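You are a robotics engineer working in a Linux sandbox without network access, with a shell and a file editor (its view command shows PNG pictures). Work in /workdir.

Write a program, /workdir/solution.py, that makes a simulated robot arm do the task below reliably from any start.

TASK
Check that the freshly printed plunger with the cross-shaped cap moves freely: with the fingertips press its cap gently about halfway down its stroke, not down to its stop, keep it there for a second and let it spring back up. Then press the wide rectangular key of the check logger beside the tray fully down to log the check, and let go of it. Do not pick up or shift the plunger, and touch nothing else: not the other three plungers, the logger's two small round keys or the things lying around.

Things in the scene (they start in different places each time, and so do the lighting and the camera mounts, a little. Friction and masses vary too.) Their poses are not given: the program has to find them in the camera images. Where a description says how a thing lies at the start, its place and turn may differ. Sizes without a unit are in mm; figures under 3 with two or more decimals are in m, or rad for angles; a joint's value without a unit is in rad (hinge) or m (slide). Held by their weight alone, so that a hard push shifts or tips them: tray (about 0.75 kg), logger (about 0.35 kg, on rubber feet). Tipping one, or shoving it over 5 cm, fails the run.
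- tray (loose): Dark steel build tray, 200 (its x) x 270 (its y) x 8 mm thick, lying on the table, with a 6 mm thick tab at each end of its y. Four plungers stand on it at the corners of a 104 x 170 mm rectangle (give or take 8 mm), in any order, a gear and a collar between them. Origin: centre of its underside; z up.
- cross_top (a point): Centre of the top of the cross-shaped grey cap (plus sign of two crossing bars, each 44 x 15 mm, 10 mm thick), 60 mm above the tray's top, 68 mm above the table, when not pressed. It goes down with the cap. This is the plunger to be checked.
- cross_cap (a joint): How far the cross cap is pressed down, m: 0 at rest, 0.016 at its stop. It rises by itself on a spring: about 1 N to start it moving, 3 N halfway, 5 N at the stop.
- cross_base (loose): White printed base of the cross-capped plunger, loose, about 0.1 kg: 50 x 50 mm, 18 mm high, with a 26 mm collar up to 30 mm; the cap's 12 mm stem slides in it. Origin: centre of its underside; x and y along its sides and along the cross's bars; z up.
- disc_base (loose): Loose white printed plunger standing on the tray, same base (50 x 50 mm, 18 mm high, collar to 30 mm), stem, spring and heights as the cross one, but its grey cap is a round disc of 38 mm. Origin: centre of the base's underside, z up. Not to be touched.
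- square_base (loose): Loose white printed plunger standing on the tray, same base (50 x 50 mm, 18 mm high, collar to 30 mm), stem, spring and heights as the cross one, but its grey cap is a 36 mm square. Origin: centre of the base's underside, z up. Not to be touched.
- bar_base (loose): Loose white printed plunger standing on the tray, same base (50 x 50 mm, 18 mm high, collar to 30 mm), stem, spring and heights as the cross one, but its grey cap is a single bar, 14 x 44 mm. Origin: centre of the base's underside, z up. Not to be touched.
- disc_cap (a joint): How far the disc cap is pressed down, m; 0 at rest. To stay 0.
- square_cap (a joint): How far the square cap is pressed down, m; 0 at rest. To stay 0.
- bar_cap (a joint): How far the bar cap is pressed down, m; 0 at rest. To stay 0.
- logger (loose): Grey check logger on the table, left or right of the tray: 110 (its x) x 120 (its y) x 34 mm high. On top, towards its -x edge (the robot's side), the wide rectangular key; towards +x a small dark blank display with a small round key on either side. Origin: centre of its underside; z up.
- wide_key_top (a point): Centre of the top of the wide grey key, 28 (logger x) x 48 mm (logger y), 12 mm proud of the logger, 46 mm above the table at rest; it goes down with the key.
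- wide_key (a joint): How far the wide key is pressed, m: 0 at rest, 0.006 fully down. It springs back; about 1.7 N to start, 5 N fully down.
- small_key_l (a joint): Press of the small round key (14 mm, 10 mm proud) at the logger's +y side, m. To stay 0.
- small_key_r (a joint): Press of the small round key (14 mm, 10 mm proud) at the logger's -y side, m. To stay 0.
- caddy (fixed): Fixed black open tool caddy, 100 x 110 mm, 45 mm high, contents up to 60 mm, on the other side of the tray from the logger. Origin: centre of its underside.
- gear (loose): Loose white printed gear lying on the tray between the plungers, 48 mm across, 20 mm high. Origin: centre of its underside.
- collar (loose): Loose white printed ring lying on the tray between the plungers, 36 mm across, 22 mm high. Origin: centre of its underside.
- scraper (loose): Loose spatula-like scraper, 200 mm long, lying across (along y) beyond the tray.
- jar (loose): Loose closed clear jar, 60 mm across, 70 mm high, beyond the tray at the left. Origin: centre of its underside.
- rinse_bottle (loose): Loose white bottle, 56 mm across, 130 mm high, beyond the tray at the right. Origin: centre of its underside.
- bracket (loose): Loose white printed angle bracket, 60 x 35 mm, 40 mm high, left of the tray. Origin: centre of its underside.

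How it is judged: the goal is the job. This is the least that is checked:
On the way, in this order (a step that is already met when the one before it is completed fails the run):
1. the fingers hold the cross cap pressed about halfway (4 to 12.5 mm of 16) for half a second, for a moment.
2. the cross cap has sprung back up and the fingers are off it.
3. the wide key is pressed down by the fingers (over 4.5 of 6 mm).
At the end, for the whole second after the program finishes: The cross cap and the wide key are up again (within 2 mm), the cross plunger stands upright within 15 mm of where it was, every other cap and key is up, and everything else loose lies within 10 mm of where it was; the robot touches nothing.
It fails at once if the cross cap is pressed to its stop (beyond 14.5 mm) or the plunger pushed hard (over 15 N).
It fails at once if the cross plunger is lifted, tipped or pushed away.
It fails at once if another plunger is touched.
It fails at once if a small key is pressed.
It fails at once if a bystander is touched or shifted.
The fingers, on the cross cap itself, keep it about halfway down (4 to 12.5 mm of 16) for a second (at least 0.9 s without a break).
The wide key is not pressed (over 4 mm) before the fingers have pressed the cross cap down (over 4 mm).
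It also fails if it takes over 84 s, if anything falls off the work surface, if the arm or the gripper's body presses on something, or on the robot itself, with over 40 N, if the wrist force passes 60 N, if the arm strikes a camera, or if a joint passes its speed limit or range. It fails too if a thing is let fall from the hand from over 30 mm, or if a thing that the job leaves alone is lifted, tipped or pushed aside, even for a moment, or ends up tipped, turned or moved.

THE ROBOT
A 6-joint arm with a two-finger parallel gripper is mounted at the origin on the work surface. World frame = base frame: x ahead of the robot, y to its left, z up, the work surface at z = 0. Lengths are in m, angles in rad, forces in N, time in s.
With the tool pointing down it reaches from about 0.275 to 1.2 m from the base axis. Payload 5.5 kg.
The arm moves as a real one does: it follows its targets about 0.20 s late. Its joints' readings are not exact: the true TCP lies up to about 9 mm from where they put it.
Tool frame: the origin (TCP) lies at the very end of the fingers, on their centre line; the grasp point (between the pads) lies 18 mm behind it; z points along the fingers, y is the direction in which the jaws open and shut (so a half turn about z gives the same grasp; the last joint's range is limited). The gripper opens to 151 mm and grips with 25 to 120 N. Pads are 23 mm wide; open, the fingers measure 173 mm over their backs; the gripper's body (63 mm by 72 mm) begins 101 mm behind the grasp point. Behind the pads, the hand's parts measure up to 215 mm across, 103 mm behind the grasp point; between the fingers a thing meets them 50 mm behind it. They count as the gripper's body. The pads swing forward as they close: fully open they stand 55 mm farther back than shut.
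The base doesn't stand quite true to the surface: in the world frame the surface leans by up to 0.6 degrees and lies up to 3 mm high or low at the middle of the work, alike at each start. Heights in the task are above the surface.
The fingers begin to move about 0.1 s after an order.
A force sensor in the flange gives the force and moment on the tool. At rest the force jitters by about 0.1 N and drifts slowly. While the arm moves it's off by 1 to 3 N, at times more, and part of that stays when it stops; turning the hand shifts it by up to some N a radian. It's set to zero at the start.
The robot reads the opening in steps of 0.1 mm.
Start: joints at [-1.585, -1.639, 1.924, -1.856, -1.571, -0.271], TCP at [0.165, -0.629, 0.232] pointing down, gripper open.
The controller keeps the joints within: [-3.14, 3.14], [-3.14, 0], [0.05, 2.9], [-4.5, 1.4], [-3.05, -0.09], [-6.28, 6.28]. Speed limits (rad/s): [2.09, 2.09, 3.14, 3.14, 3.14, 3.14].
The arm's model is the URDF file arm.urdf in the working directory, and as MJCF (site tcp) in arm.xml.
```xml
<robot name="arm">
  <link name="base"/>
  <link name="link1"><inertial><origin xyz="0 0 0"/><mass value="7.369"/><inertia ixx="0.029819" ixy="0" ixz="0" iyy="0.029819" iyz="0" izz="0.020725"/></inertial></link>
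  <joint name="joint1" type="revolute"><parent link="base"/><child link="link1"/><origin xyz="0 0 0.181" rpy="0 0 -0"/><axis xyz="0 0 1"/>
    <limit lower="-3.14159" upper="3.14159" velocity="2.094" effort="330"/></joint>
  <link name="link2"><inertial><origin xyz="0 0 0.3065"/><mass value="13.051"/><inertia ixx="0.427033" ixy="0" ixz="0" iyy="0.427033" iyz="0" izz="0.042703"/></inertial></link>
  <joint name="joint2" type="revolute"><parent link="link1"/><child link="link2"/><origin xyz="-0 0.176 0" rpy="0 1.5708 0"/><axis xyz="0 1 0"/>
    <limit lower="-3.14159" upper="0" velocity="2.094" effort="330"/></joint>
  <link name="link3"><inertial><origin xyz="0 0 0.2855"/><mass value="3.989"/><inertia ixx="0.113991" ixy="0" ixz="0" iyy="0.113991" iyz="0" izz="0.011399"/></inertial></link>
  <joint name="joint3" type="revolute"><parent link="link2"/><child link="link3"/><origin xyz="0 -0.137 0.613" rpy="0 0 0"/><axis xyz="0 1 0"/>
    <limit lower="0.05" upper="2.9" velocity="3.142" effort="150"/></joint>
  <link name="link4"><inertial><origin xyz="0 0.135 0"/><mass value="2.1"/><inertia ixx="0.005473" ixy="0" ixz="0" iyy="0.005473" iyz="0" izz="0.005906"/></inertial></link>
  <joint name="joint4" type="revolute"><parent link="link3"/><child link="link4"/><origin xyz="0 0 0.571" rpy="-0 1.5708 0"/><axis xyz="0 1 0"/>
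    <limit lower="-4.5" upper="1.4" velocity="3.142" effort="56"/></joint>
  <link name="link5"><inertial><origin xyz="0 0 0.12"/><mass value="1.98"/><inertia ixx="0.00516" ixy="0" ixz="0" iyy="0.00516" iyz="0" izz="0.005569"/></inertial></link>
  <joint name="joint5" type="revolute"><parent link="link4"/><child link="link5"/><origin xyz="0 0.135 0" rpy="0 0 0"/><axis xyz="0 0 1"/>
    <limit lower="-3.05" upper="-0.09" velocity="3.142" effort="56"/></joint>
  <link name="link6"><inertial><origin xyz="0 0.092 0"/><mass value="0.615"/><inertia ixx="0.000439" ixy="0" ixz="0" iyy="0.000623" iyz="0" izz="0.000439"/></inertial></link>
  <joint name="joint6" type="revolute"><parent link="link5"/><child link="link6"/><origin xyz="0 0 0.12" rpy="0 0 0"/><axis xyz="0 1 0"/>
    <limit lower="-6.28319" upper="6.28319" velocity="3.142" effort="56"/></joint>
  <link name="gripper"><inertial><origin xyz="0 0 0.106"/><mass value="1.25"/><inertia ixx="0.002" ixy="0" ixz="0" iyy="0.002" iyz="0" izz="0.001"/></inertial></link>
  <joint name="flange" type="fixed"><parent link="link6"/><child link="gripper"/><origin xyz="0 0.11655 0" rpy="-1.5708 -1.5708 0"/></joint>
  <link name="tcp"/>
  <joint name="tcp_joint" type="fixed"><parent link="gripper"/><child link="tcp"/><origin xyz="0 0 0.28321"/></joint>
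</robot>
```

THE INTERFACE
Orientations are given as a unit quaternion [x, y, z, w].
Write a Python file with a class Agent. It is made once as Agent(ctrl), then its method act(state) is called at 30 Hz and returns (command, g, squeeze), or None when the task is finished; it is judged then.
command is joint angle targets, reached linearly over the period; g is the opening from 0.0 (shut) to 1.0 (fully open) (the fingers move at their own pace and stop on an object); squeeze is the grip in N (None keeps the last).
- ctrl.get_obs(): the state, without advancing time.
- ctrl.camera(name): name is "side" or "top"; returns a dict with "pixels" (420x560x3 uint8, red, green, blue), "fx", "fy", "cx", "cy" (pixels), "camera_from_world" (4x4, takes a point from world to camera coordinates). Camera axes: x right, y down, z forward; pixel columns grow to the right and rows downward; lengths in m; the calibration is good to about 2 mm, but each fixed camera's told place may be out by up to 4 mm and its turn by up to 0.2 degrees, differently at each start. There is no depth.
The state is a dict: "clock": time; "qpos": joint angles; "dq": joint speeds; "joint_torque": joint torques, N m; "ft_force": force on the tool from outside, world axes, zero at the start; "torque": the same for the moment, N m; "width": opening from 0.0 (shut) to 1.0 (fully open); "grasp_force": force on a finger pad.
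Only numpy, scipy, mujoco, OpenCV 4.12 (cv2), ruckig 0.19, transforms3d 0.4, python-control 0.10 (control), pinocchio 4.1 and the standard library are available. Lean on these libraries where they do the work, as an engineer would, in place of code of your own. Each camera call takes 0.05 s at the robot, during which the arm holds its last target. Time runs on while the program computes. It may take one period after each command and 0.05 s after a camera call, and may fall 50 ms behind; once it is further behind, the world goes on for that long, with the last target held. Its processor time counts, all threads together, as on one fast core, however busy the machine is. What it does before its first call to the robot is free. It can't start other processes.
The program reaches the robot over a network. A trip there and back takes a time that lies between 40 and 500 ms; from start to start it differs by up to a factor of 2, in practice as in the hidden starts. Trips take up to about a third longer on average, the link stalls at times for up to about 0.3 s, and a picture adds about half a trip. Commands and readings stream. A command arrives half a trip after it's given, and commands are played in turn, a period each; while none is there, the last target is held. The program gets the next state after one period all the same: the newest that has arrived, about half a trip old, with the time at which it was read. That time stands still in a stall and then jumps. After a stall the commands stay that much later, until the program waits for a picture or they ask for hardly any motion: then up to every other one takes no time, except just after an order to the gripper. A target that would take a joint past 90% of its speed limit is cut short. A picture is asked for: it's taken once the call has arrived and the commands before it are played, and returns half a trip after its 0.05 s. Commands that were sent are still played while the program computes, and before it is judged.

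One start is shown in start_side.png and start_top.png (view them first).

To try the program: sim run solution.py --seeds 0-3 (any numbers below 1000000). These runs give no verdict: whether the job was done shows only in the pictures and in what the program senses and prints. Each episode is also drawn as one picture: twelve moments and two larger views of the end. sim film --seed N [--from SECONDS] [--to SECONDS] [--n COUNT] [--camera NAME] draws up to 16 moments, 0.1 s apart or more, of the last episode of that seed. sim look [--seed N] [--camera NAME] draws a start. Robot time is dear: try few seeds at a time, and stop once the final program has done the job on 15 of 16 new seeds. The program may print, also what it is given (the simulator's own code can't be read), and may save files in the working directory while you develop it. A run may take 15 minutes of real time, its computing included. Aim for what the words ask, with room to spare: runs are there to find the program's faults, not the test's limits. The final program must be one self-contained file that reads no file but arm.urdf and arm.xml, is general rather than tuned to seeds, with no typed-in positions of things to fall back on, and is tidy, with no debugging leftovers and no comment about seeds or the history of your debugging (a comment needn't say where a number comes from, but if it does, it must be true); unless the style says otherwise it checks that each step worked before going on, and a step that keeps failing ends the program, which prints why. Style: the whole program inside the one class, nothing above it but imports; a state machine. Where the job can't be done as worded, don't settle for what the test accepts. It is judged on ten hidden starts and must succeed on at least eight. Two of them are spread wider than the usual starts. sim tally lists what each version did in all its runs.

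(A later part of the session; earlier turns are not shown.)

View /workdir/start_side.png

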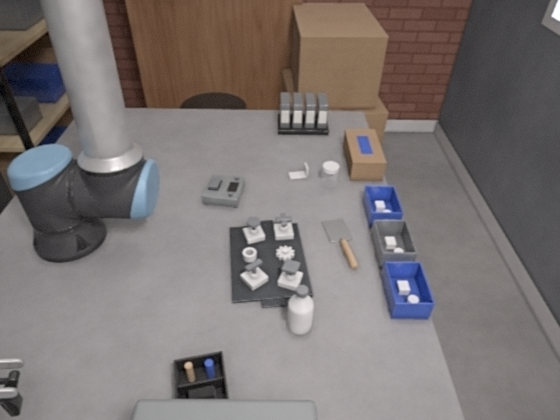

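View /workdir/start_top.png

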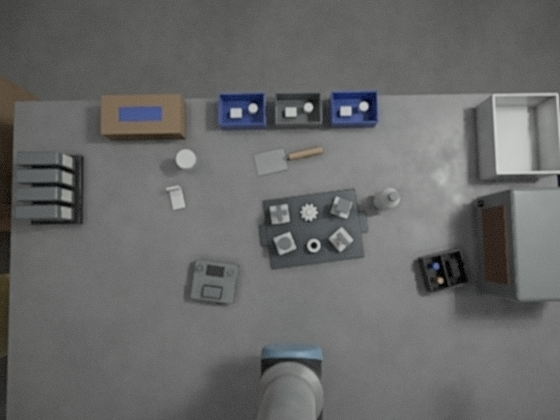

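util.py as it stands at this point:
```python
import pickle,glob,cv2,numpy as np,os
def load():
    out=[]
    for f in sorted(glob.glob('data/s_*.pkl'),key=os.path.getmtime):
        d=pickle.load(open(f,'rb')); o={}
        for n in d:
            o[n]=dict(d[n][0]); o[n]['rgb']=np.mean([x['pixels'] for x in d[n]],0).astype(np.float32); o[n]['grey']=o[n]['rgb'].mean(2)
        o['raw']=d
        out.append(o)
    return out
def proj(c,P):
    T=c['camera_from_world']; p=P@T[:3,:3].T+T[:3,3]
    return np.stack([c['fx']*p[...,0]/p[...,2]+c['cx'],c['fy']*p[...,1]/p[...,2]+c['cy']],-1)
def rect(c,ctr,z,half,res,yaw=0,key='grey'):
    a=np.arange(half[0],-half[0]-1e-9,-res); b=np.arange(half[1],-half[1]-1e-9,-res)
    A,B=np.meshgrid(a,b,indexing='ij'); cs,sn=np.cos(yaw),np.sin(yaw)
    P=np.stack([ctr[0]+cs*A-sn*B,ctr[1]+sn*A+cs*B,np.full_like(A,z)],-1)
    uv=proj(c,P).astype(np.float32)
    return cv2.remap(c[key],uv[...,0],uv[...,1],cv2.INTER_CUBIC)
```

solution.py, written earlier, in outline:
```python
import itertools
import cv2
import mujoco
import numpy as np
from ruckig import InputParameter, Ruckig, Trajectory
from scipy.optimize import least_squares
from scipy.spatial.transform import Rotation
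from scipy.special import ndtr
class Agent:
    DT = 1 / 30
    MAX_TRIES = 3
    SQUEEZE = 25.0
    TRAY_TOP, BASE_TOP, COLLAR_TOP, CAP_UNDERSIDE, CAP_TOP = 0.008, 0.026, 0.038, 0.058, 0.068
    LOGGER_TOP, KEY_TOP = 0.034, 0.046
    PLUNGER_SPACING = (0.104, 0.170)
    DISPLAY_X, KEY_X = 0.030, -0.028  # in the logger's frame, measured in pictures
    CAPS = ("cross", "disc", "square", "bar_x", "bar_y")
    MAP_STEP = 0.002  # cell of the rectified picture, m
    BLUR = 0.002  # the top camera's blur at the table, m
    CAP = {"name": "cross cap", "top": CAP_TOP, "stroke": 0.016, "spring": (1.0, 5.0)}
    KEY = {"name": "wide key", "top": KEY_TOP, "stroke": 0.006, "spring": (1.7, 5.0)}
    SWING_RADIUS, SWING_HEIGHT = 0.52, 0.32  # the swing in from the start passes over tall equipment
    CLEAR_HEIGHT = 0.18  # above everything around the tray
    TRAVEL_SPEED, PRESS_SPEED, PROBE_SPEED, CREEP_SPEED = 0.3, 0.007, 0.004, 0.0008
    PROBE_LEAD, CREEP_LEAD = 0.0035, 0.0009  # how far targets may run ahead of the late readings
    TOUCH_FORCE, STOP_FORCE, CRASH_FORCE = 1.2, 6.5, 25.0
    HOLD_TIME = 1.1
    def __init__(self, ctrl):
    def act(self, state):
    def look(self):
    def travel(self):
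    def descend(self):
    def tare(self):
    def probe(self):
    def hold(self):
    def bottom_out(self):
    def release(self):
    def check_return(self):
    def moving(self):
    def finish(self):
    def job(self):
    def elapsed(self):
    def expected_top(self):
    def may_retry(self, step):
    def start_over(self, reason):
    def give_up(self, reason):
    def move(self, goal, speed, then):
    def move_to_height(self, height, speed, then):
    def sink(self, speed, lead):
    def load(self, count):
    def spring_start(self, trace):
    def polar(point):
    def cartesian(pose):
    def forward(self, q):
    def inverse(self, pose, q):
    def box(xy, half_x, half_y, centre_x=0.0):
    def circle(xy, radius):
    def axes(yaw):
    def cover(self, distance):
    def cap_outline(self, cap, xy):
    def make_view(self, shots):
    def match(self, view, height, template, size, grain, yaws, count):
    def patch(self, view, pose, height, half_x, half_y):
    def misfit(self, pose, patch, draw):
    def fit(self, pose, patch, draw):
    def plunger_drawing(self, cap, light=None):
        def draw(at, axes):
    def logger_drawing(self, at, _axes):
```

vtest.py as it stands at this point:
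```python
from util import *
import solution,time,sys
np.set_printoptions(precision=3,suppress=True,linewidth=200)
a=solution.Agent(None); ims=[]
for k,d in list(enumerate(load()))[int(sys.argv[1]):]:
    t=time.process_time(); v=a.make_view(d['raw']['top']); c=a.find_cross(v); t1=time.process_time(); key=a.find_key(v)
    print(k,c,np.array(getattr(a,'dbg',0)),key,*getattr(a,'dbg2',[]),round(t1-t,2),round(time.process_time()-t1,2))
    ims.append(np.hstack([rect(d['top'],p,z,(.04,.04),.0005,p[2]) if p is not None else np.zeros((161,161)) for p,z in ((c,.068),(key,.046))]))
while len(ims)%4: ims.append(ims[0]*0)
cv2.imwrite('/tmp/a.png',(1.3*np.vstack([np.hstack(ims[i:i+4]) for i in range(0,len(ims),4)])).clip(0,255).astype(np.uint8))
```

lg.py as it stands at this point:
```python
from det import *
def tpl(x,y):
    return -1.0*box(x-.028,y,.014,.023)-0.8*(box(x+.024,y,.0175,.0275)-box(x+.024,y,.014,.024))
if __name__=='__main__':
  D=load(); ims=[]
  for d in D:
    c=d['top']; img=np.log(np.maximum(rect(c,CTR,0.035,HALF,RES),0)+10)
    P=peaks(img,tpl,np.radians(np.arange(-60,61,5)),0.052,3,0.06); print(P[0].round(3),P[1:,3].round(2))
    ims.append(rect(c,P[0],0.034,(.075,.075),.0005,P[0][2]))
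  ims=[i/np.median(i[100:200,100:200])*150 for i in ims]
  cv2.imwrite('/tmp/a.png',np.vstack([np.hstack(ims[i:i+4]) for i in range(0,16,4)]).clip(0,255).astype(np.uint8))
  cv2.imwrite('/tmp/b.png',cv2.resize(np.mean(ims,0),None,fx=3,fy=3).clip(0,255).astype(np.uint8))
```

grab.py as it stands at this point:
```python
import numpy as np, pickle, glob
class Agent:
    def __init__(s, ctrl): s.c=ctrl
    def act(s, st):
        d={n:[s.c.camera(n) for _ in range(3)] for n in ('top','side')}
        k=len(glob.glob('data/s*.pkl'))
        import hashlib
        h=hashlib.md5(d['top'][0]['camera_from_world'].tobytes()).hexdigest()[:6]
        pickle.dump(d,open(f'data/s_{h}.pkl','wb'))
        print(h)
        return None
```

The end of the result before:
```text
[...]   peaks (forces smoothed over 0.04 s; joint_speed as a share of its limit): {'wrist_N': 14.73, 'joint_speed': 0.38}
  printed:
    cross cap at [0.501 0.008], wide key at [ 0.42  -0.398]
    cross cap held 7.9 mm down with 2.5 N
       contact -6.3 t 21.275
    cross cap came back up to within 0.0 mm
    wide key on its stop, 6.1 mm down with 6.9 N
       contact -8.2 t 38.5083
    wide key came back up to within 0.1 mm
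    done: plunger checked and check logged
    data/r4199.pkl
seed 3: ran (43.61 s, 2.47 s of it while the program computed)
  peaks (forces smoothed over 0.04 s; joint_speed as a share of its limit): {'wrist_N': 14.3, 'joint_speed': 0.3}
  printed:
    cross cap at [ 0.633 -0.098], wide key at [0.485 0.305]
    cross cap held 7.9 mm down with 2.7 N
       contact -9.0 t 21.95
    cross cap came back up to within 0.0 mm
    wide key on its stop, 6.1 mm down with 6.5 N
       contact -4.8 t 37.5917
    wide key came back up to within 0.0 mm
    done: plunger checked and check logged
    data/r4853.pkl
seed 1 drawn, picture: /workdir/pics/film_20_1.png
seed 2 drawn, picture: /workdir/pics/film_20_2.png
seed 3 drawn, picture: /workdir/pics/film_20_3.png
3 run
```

```bash
cd /workdir; cat > pl2.py <<'E'
import pickle,sys,numpy as np,matplotlib; matplotlib.use('Agg'); import matplotlib.pyplot as plt
from util import *
fs=sys.argv[1:]; f,ax=plt.subplots(len(fs),2,figsize=(16,3*len(fs)),squeeze=False); rows=[]
for a,fn in zip(ax,fs):
    L,pics=pickle.load(open(fn,'rb'))
    a[0].plot(L[:,0],L[:,8],L[:,0],L[:,4]*100); a[0].set_ylim(-3,14); a[0].grid()
    m=L[:,4]<.09; a[1].plot(L[m,4]*1e3,L[m,8],'.-',ms=2,lw=.3); a[1].grid(); a[1].set_ylim(-3,10)
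    ims=[]
    for k,v in list(pics.items())[:3]:
        c=v[0]['side']; uv=proj(c,v[1][0]); im=cv2.resize(cv2.getRectSubPix(c['pixels'],(90,90),(float(uv[0]),float(uv[1])-15)),None,fx=5,fy=5,interpolation=cv2.INTER_CUBIC)
        cv2.circle(im,(225,300),3,(255,0,0),-1); ims.append(im)
    rows.append(np.hstack(ims))
plt.tight_layout(); plt.savefig('/tmp/a.png')
cv2.imwrite('/tmp/b.png',np.vstack(rows)[...,::-1])
E
python pl2.py data/r4343.pkl data/r4199.pkl data/r4853.pkl
```

View /tmp/a.png

View /tmp/b.png

View /workdir/pics/film_20_3.png

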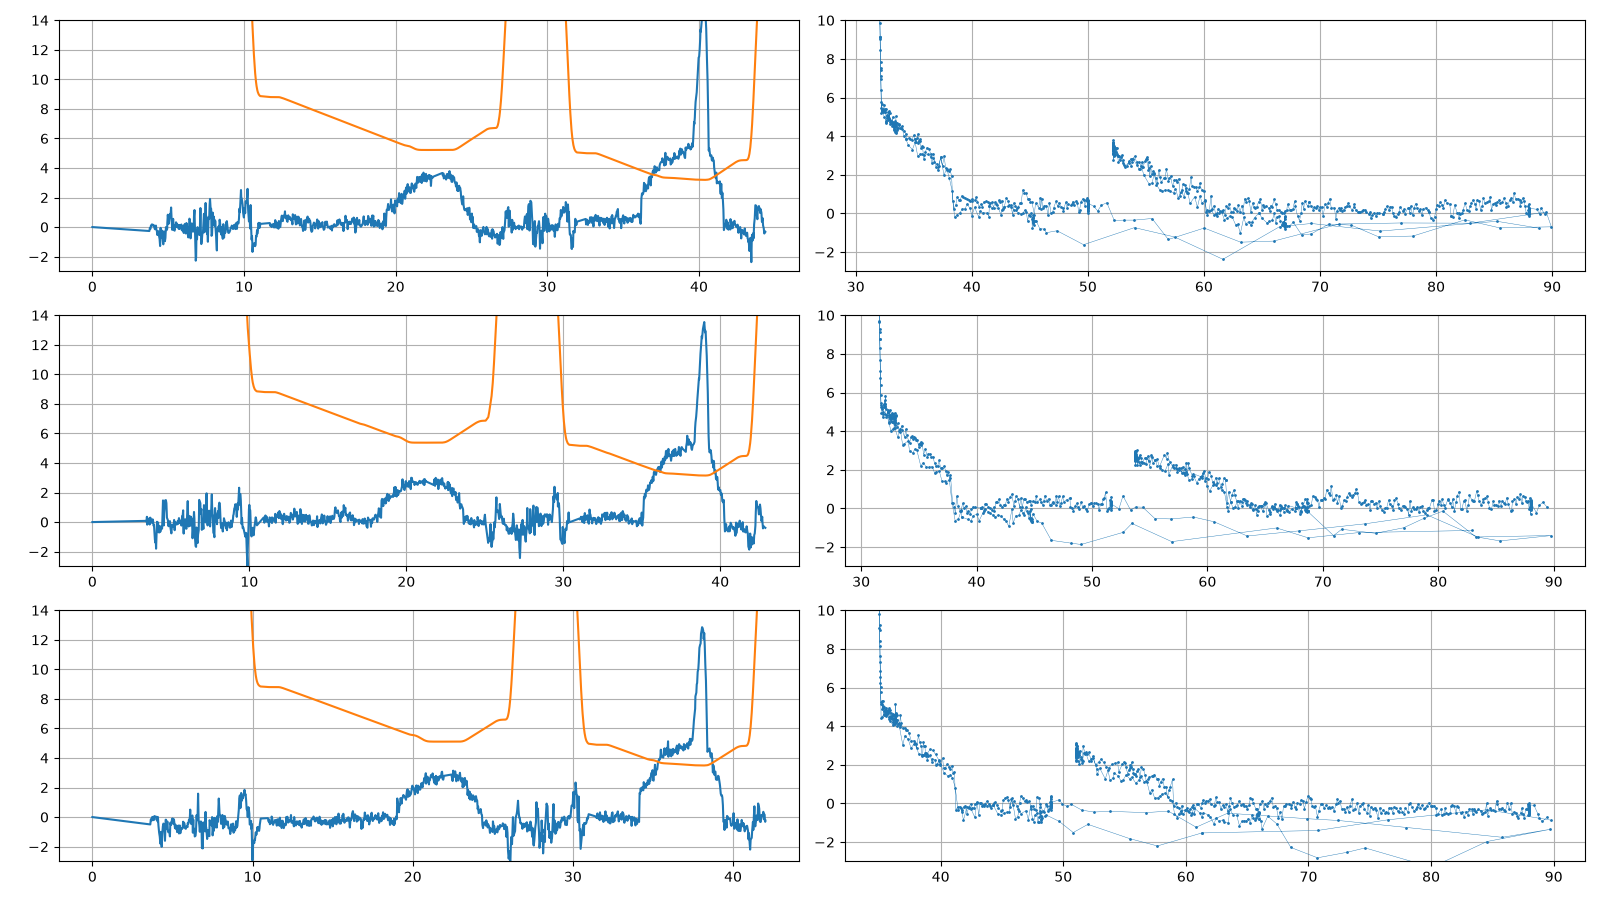

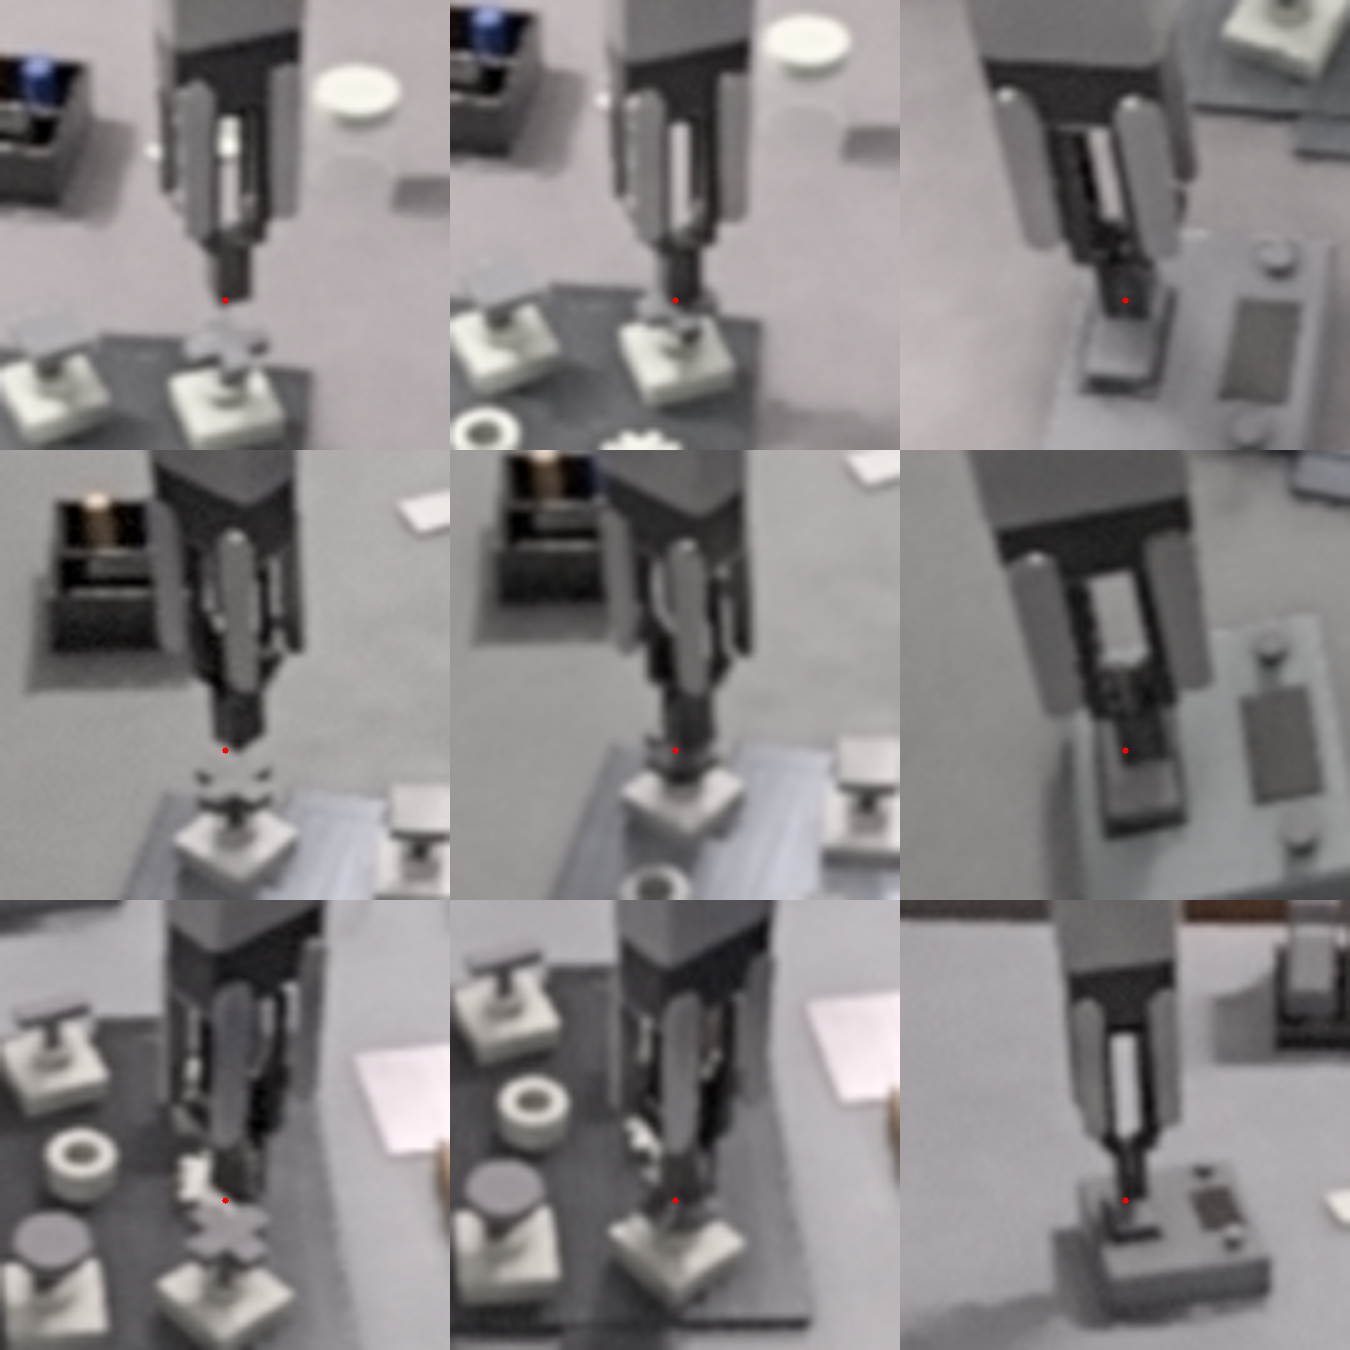

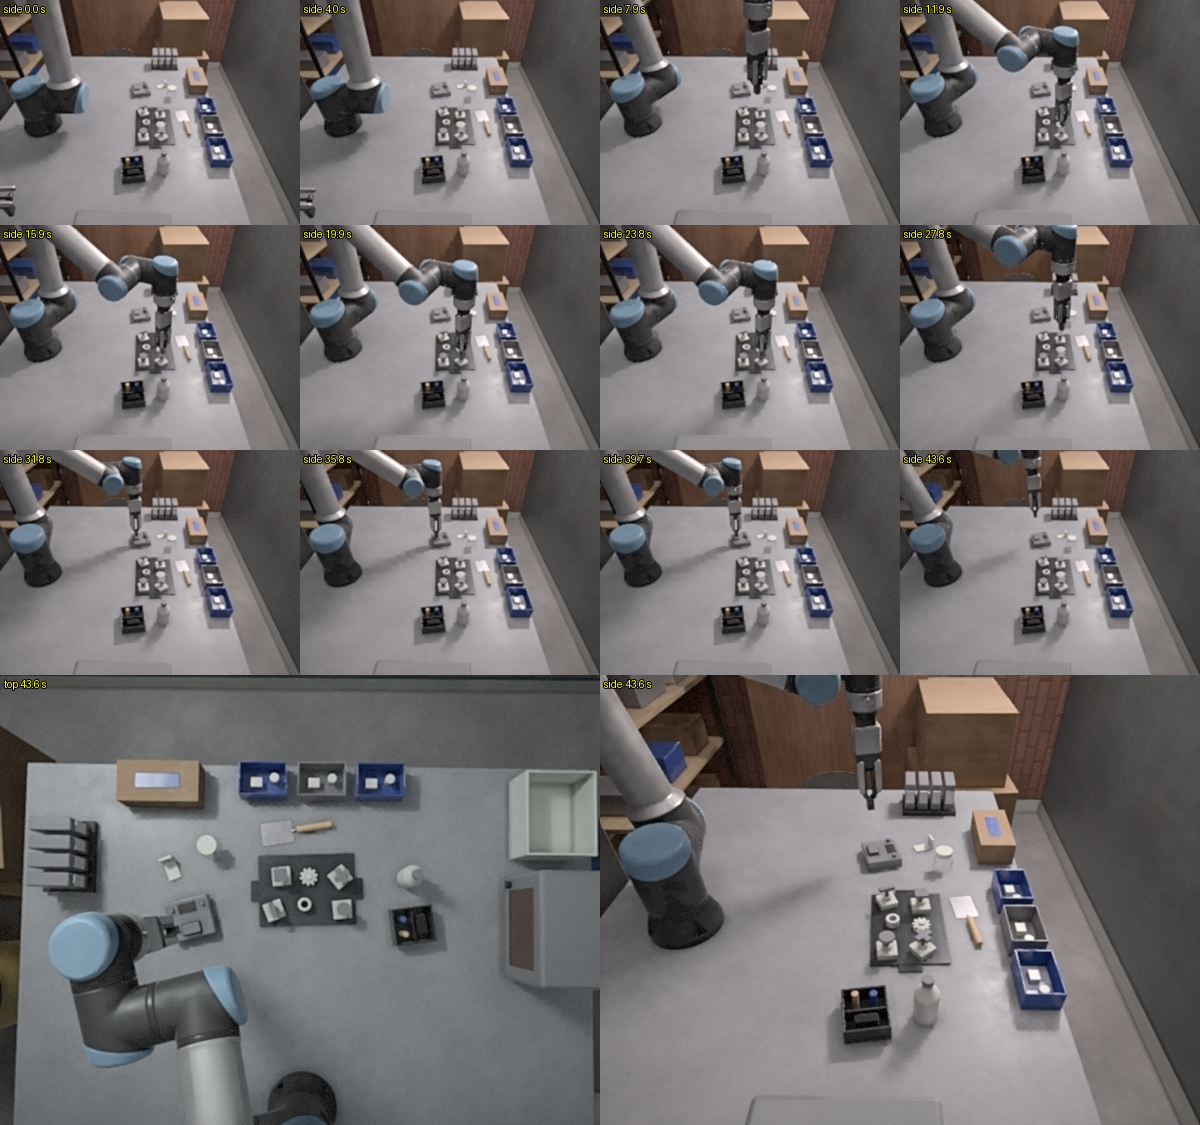

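```bash
cd /workdir; sed -i "s/for n in ('top','side')}/for n in ('top',)}/" grab.py; sim run grab.py --seeds 100-139 | grep -c ran; sed -i 's/import solution,/import vis_dbg as solution,/; s/solution.Agent(None)/solution.Agent.__new__(solution.Agent)/' vtest.py; OMP_NUM_THREADS=1 python vtest.py 16
```

View /tmp/a.png

```text
40
16 [0.517 0.077 0.264] [1.639 0.063 0.903] [ 0.376  0.304 -0.023] [0.78  0.095] 1.04 1.26
17 [ 0.688 -0.147  0.557] [1.717 0.082 0.869] [ 0.462 -0.37   0.168] [0.773 0.063] 1.06 1.46
18 [ 0.584  0.148 -0.019] [0.907 0.12  0.898] [ 0.383 -0.251 -0.117] [0.829 0.092] 1.06 1.27
19 [ 0.578 -0.185  0.18 ] [2.303 0.043 0.865] [0.397 0.196 0.095] [0.855 0.061] 1.06 1.28
20 [ 0.485 -0.115  0.026] [2.399 0.094 0.871] [ 0.418 -0.361 -0.115] [0.773 0.044] 1.1 1.58
21 [ 0.608 -0.09   0.03 ] [1.73  0.058 0.768] [ 0.526 -0.349  0.003] [0.853 0.082] 1.11 1.64
22 [ 0.601 -0.109 -0.253] [0.489 0.185 0.901] [ 0.387  0.297 -0.267] [0.812 0.078] 1.1 1.62
23 [ 0.648 -0.001 -0.147] [1.718 0.08  0.892] [ 0.478 -0.323 -0.091] [0.824 0.083] 1.12 1.32
24 [ 0.548 -0.016 -0.081] [1.85  0.074 0.89 ] [ 0.365 -0.278 -0.134] [0.837 0.155] 1.11 1.59
25 [0.588 0.131 0.316] [1.614 0.13  0.771] [ 0.461 -0.285 -0.21 ] [0.868 0.079] 1.07 1.6
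26 [ 0.67  -0.178  0.099] [1.751 0.135 0.827] [0.471 0.213 0.198] [0.851 0.107] 1.1 1.56
27 [ 0.553 -0.012  0.318] [1.949 0.075 0.879] [ 0.527  0.241 -0.192] [0.874 0.12 ] 1.07 1.6
28 [ 0.562  0.194 -0.552] [2.174 0.086 0.855] [ 0.499 -0.249 -0.284] [0.822 0.161] 1.11 1.3
29 [ 0.514  0.125 -0.333] [1.119 0.092 0.859] [0.395 0.343 0.078] [0.79  0.074] 1.09 1.61
30 [0.534 0.047 0.471] [2.379 0.057 0.877] [ 0.319 -0.323 -0.082] [0.801 0.126] 1.1 1.58
31 [ 0.584 -0.029  0.07 ] [1.799 0.089 0.823] [ 0.472 -0.275  0.119] [0.791 0.16 ] 1.13 1.59
32 [ 0.662 -0.059  0.38 ] [1.91  0.037 0.885] [0.522 0.289 0.007] [0.871 0.077] 1.12 1.3
33 [ 0.703  0.091 -0.009] [1.842 0.087 0.879] [ 0.48   0.342 -0.286] [0.825 0.135] 1.07 1.3
34 [0.641 0.064 0.042] [2.488 0.051 0.868] [ 0.43  -0.36   0.219] [0.837 0.099] 1.12 1.6
35 [ 0.517 -0.028 -0.49 ] [1.053 0.204 0.901] [0.398 0.325 0.077] [0.803 0.07 ] 1.11 1.63
36 [0.684 0.107 0.018] [1.347 0.05  0.874] [ 0.452  0.381 -0.119] [0.815 0.137] 1.09 1.31
37 [0.469 0.072 0.274] [1.026 0.109 0.895] [ 0.371  0.328 -0.296] [0.772 0.209] 1.1 1.3
38 [ 0.641 -0.146 -0.366] [2.031 0.1   0.879] [0.476 0.31  0.221] [0.845 0.115] 1.1 1.28
39 [ 0.504 -0.104 -0.574] [2.317 0.053 0.876] [ 0.427  0.318 -0.087] [0.818 0.117] 1.09 1.32
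40 [ 0.62   0.029 -0.018] [2.02  0.08  0.894] [ 0.48   0.434 -0.03 ] [0.769 0.076] 1.09 1.29
41 [ 0.533  0.025 -0.019] [1.025 0.165 0.867] [0.464 0.394 0.101] [0.854 0.099] 1.1 1.31
42 [ 0.434  0.034 -0.219] [2.672 0.069 0.841] None [0.54  0.323] 1.12 1.6
43 [0.439 0.138 0.508] [2.    0.046 0.876] [0.393 0.394 0.165] [0.788 0.091] 1.12 1.62
44 [ 0.695 -0.045  0.305] [1.715 0.056 0.861] [ 0.524 -0.293  0.236] [0.82  0.094] 1.12 1.63
45 [0.661 0.099 0.034] [1.34  0.091 0.853] [ 0.475 -0.263 -0.013] [0.777 0.165] 1.12 1.64
46 [ 0.554 -0.175 -0.192] [1.141 0.191 0.887] [ 0.367  0.243 -0.265] [0.833 0.138] 1.12 1.6
47 [ 0.648 -0.048 -0.377] [0.991 0.126 0.908] [ 0.442 -0.269  0.126] [0.804 0.131] 1.08 1.6
48 [ 0.532 -0.148  0.635] [2.147 0.054 0.889] [ 0.479  0.247 -0.056] [0.801 0.076] 1.11 1.7
49 [0.591 0.086 0.295] [2.311 0.077 0.889] [ 0.406 -0.328 -0.082] [0.724 0.158] 1.13 1.32
50 [ 0.565  0.083 -0.526] [2.125 0.091 0.866] [ 0.359 -0.316  0.162] [0.788 0.144] 1.11 1.6
51 [ 0.686 -0.001  0.465] [0.995 0.1   0.884] [ 0.491  0.405 -0.11 ] [0.747 0.102] 1.12 1.29
52 [ 0.586 -0.006 -0.343] [1.454 0.105 0.904] [ 0.534 -0.213  0.09 ] [0.858 0.091] 1.09 1.31
53 [ 0.565 -0.081 -0.087] [1.862 0.106 0.868] [ 0.446 -0.308  0.3  ] [0.835 0.151] 1.11 1.65
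54 [ 0.588  0.181 -0.819] [2.023 0.096 0.881] [0.421 0.364 0.213] [0.792 0.183] 1.08 1.59
55 [0.575 0.007 0.14 ] [2.4   0.063 0.882] [ 0.475  0.424 -0.061] [0.747 0.154] 1.07 1.31
```

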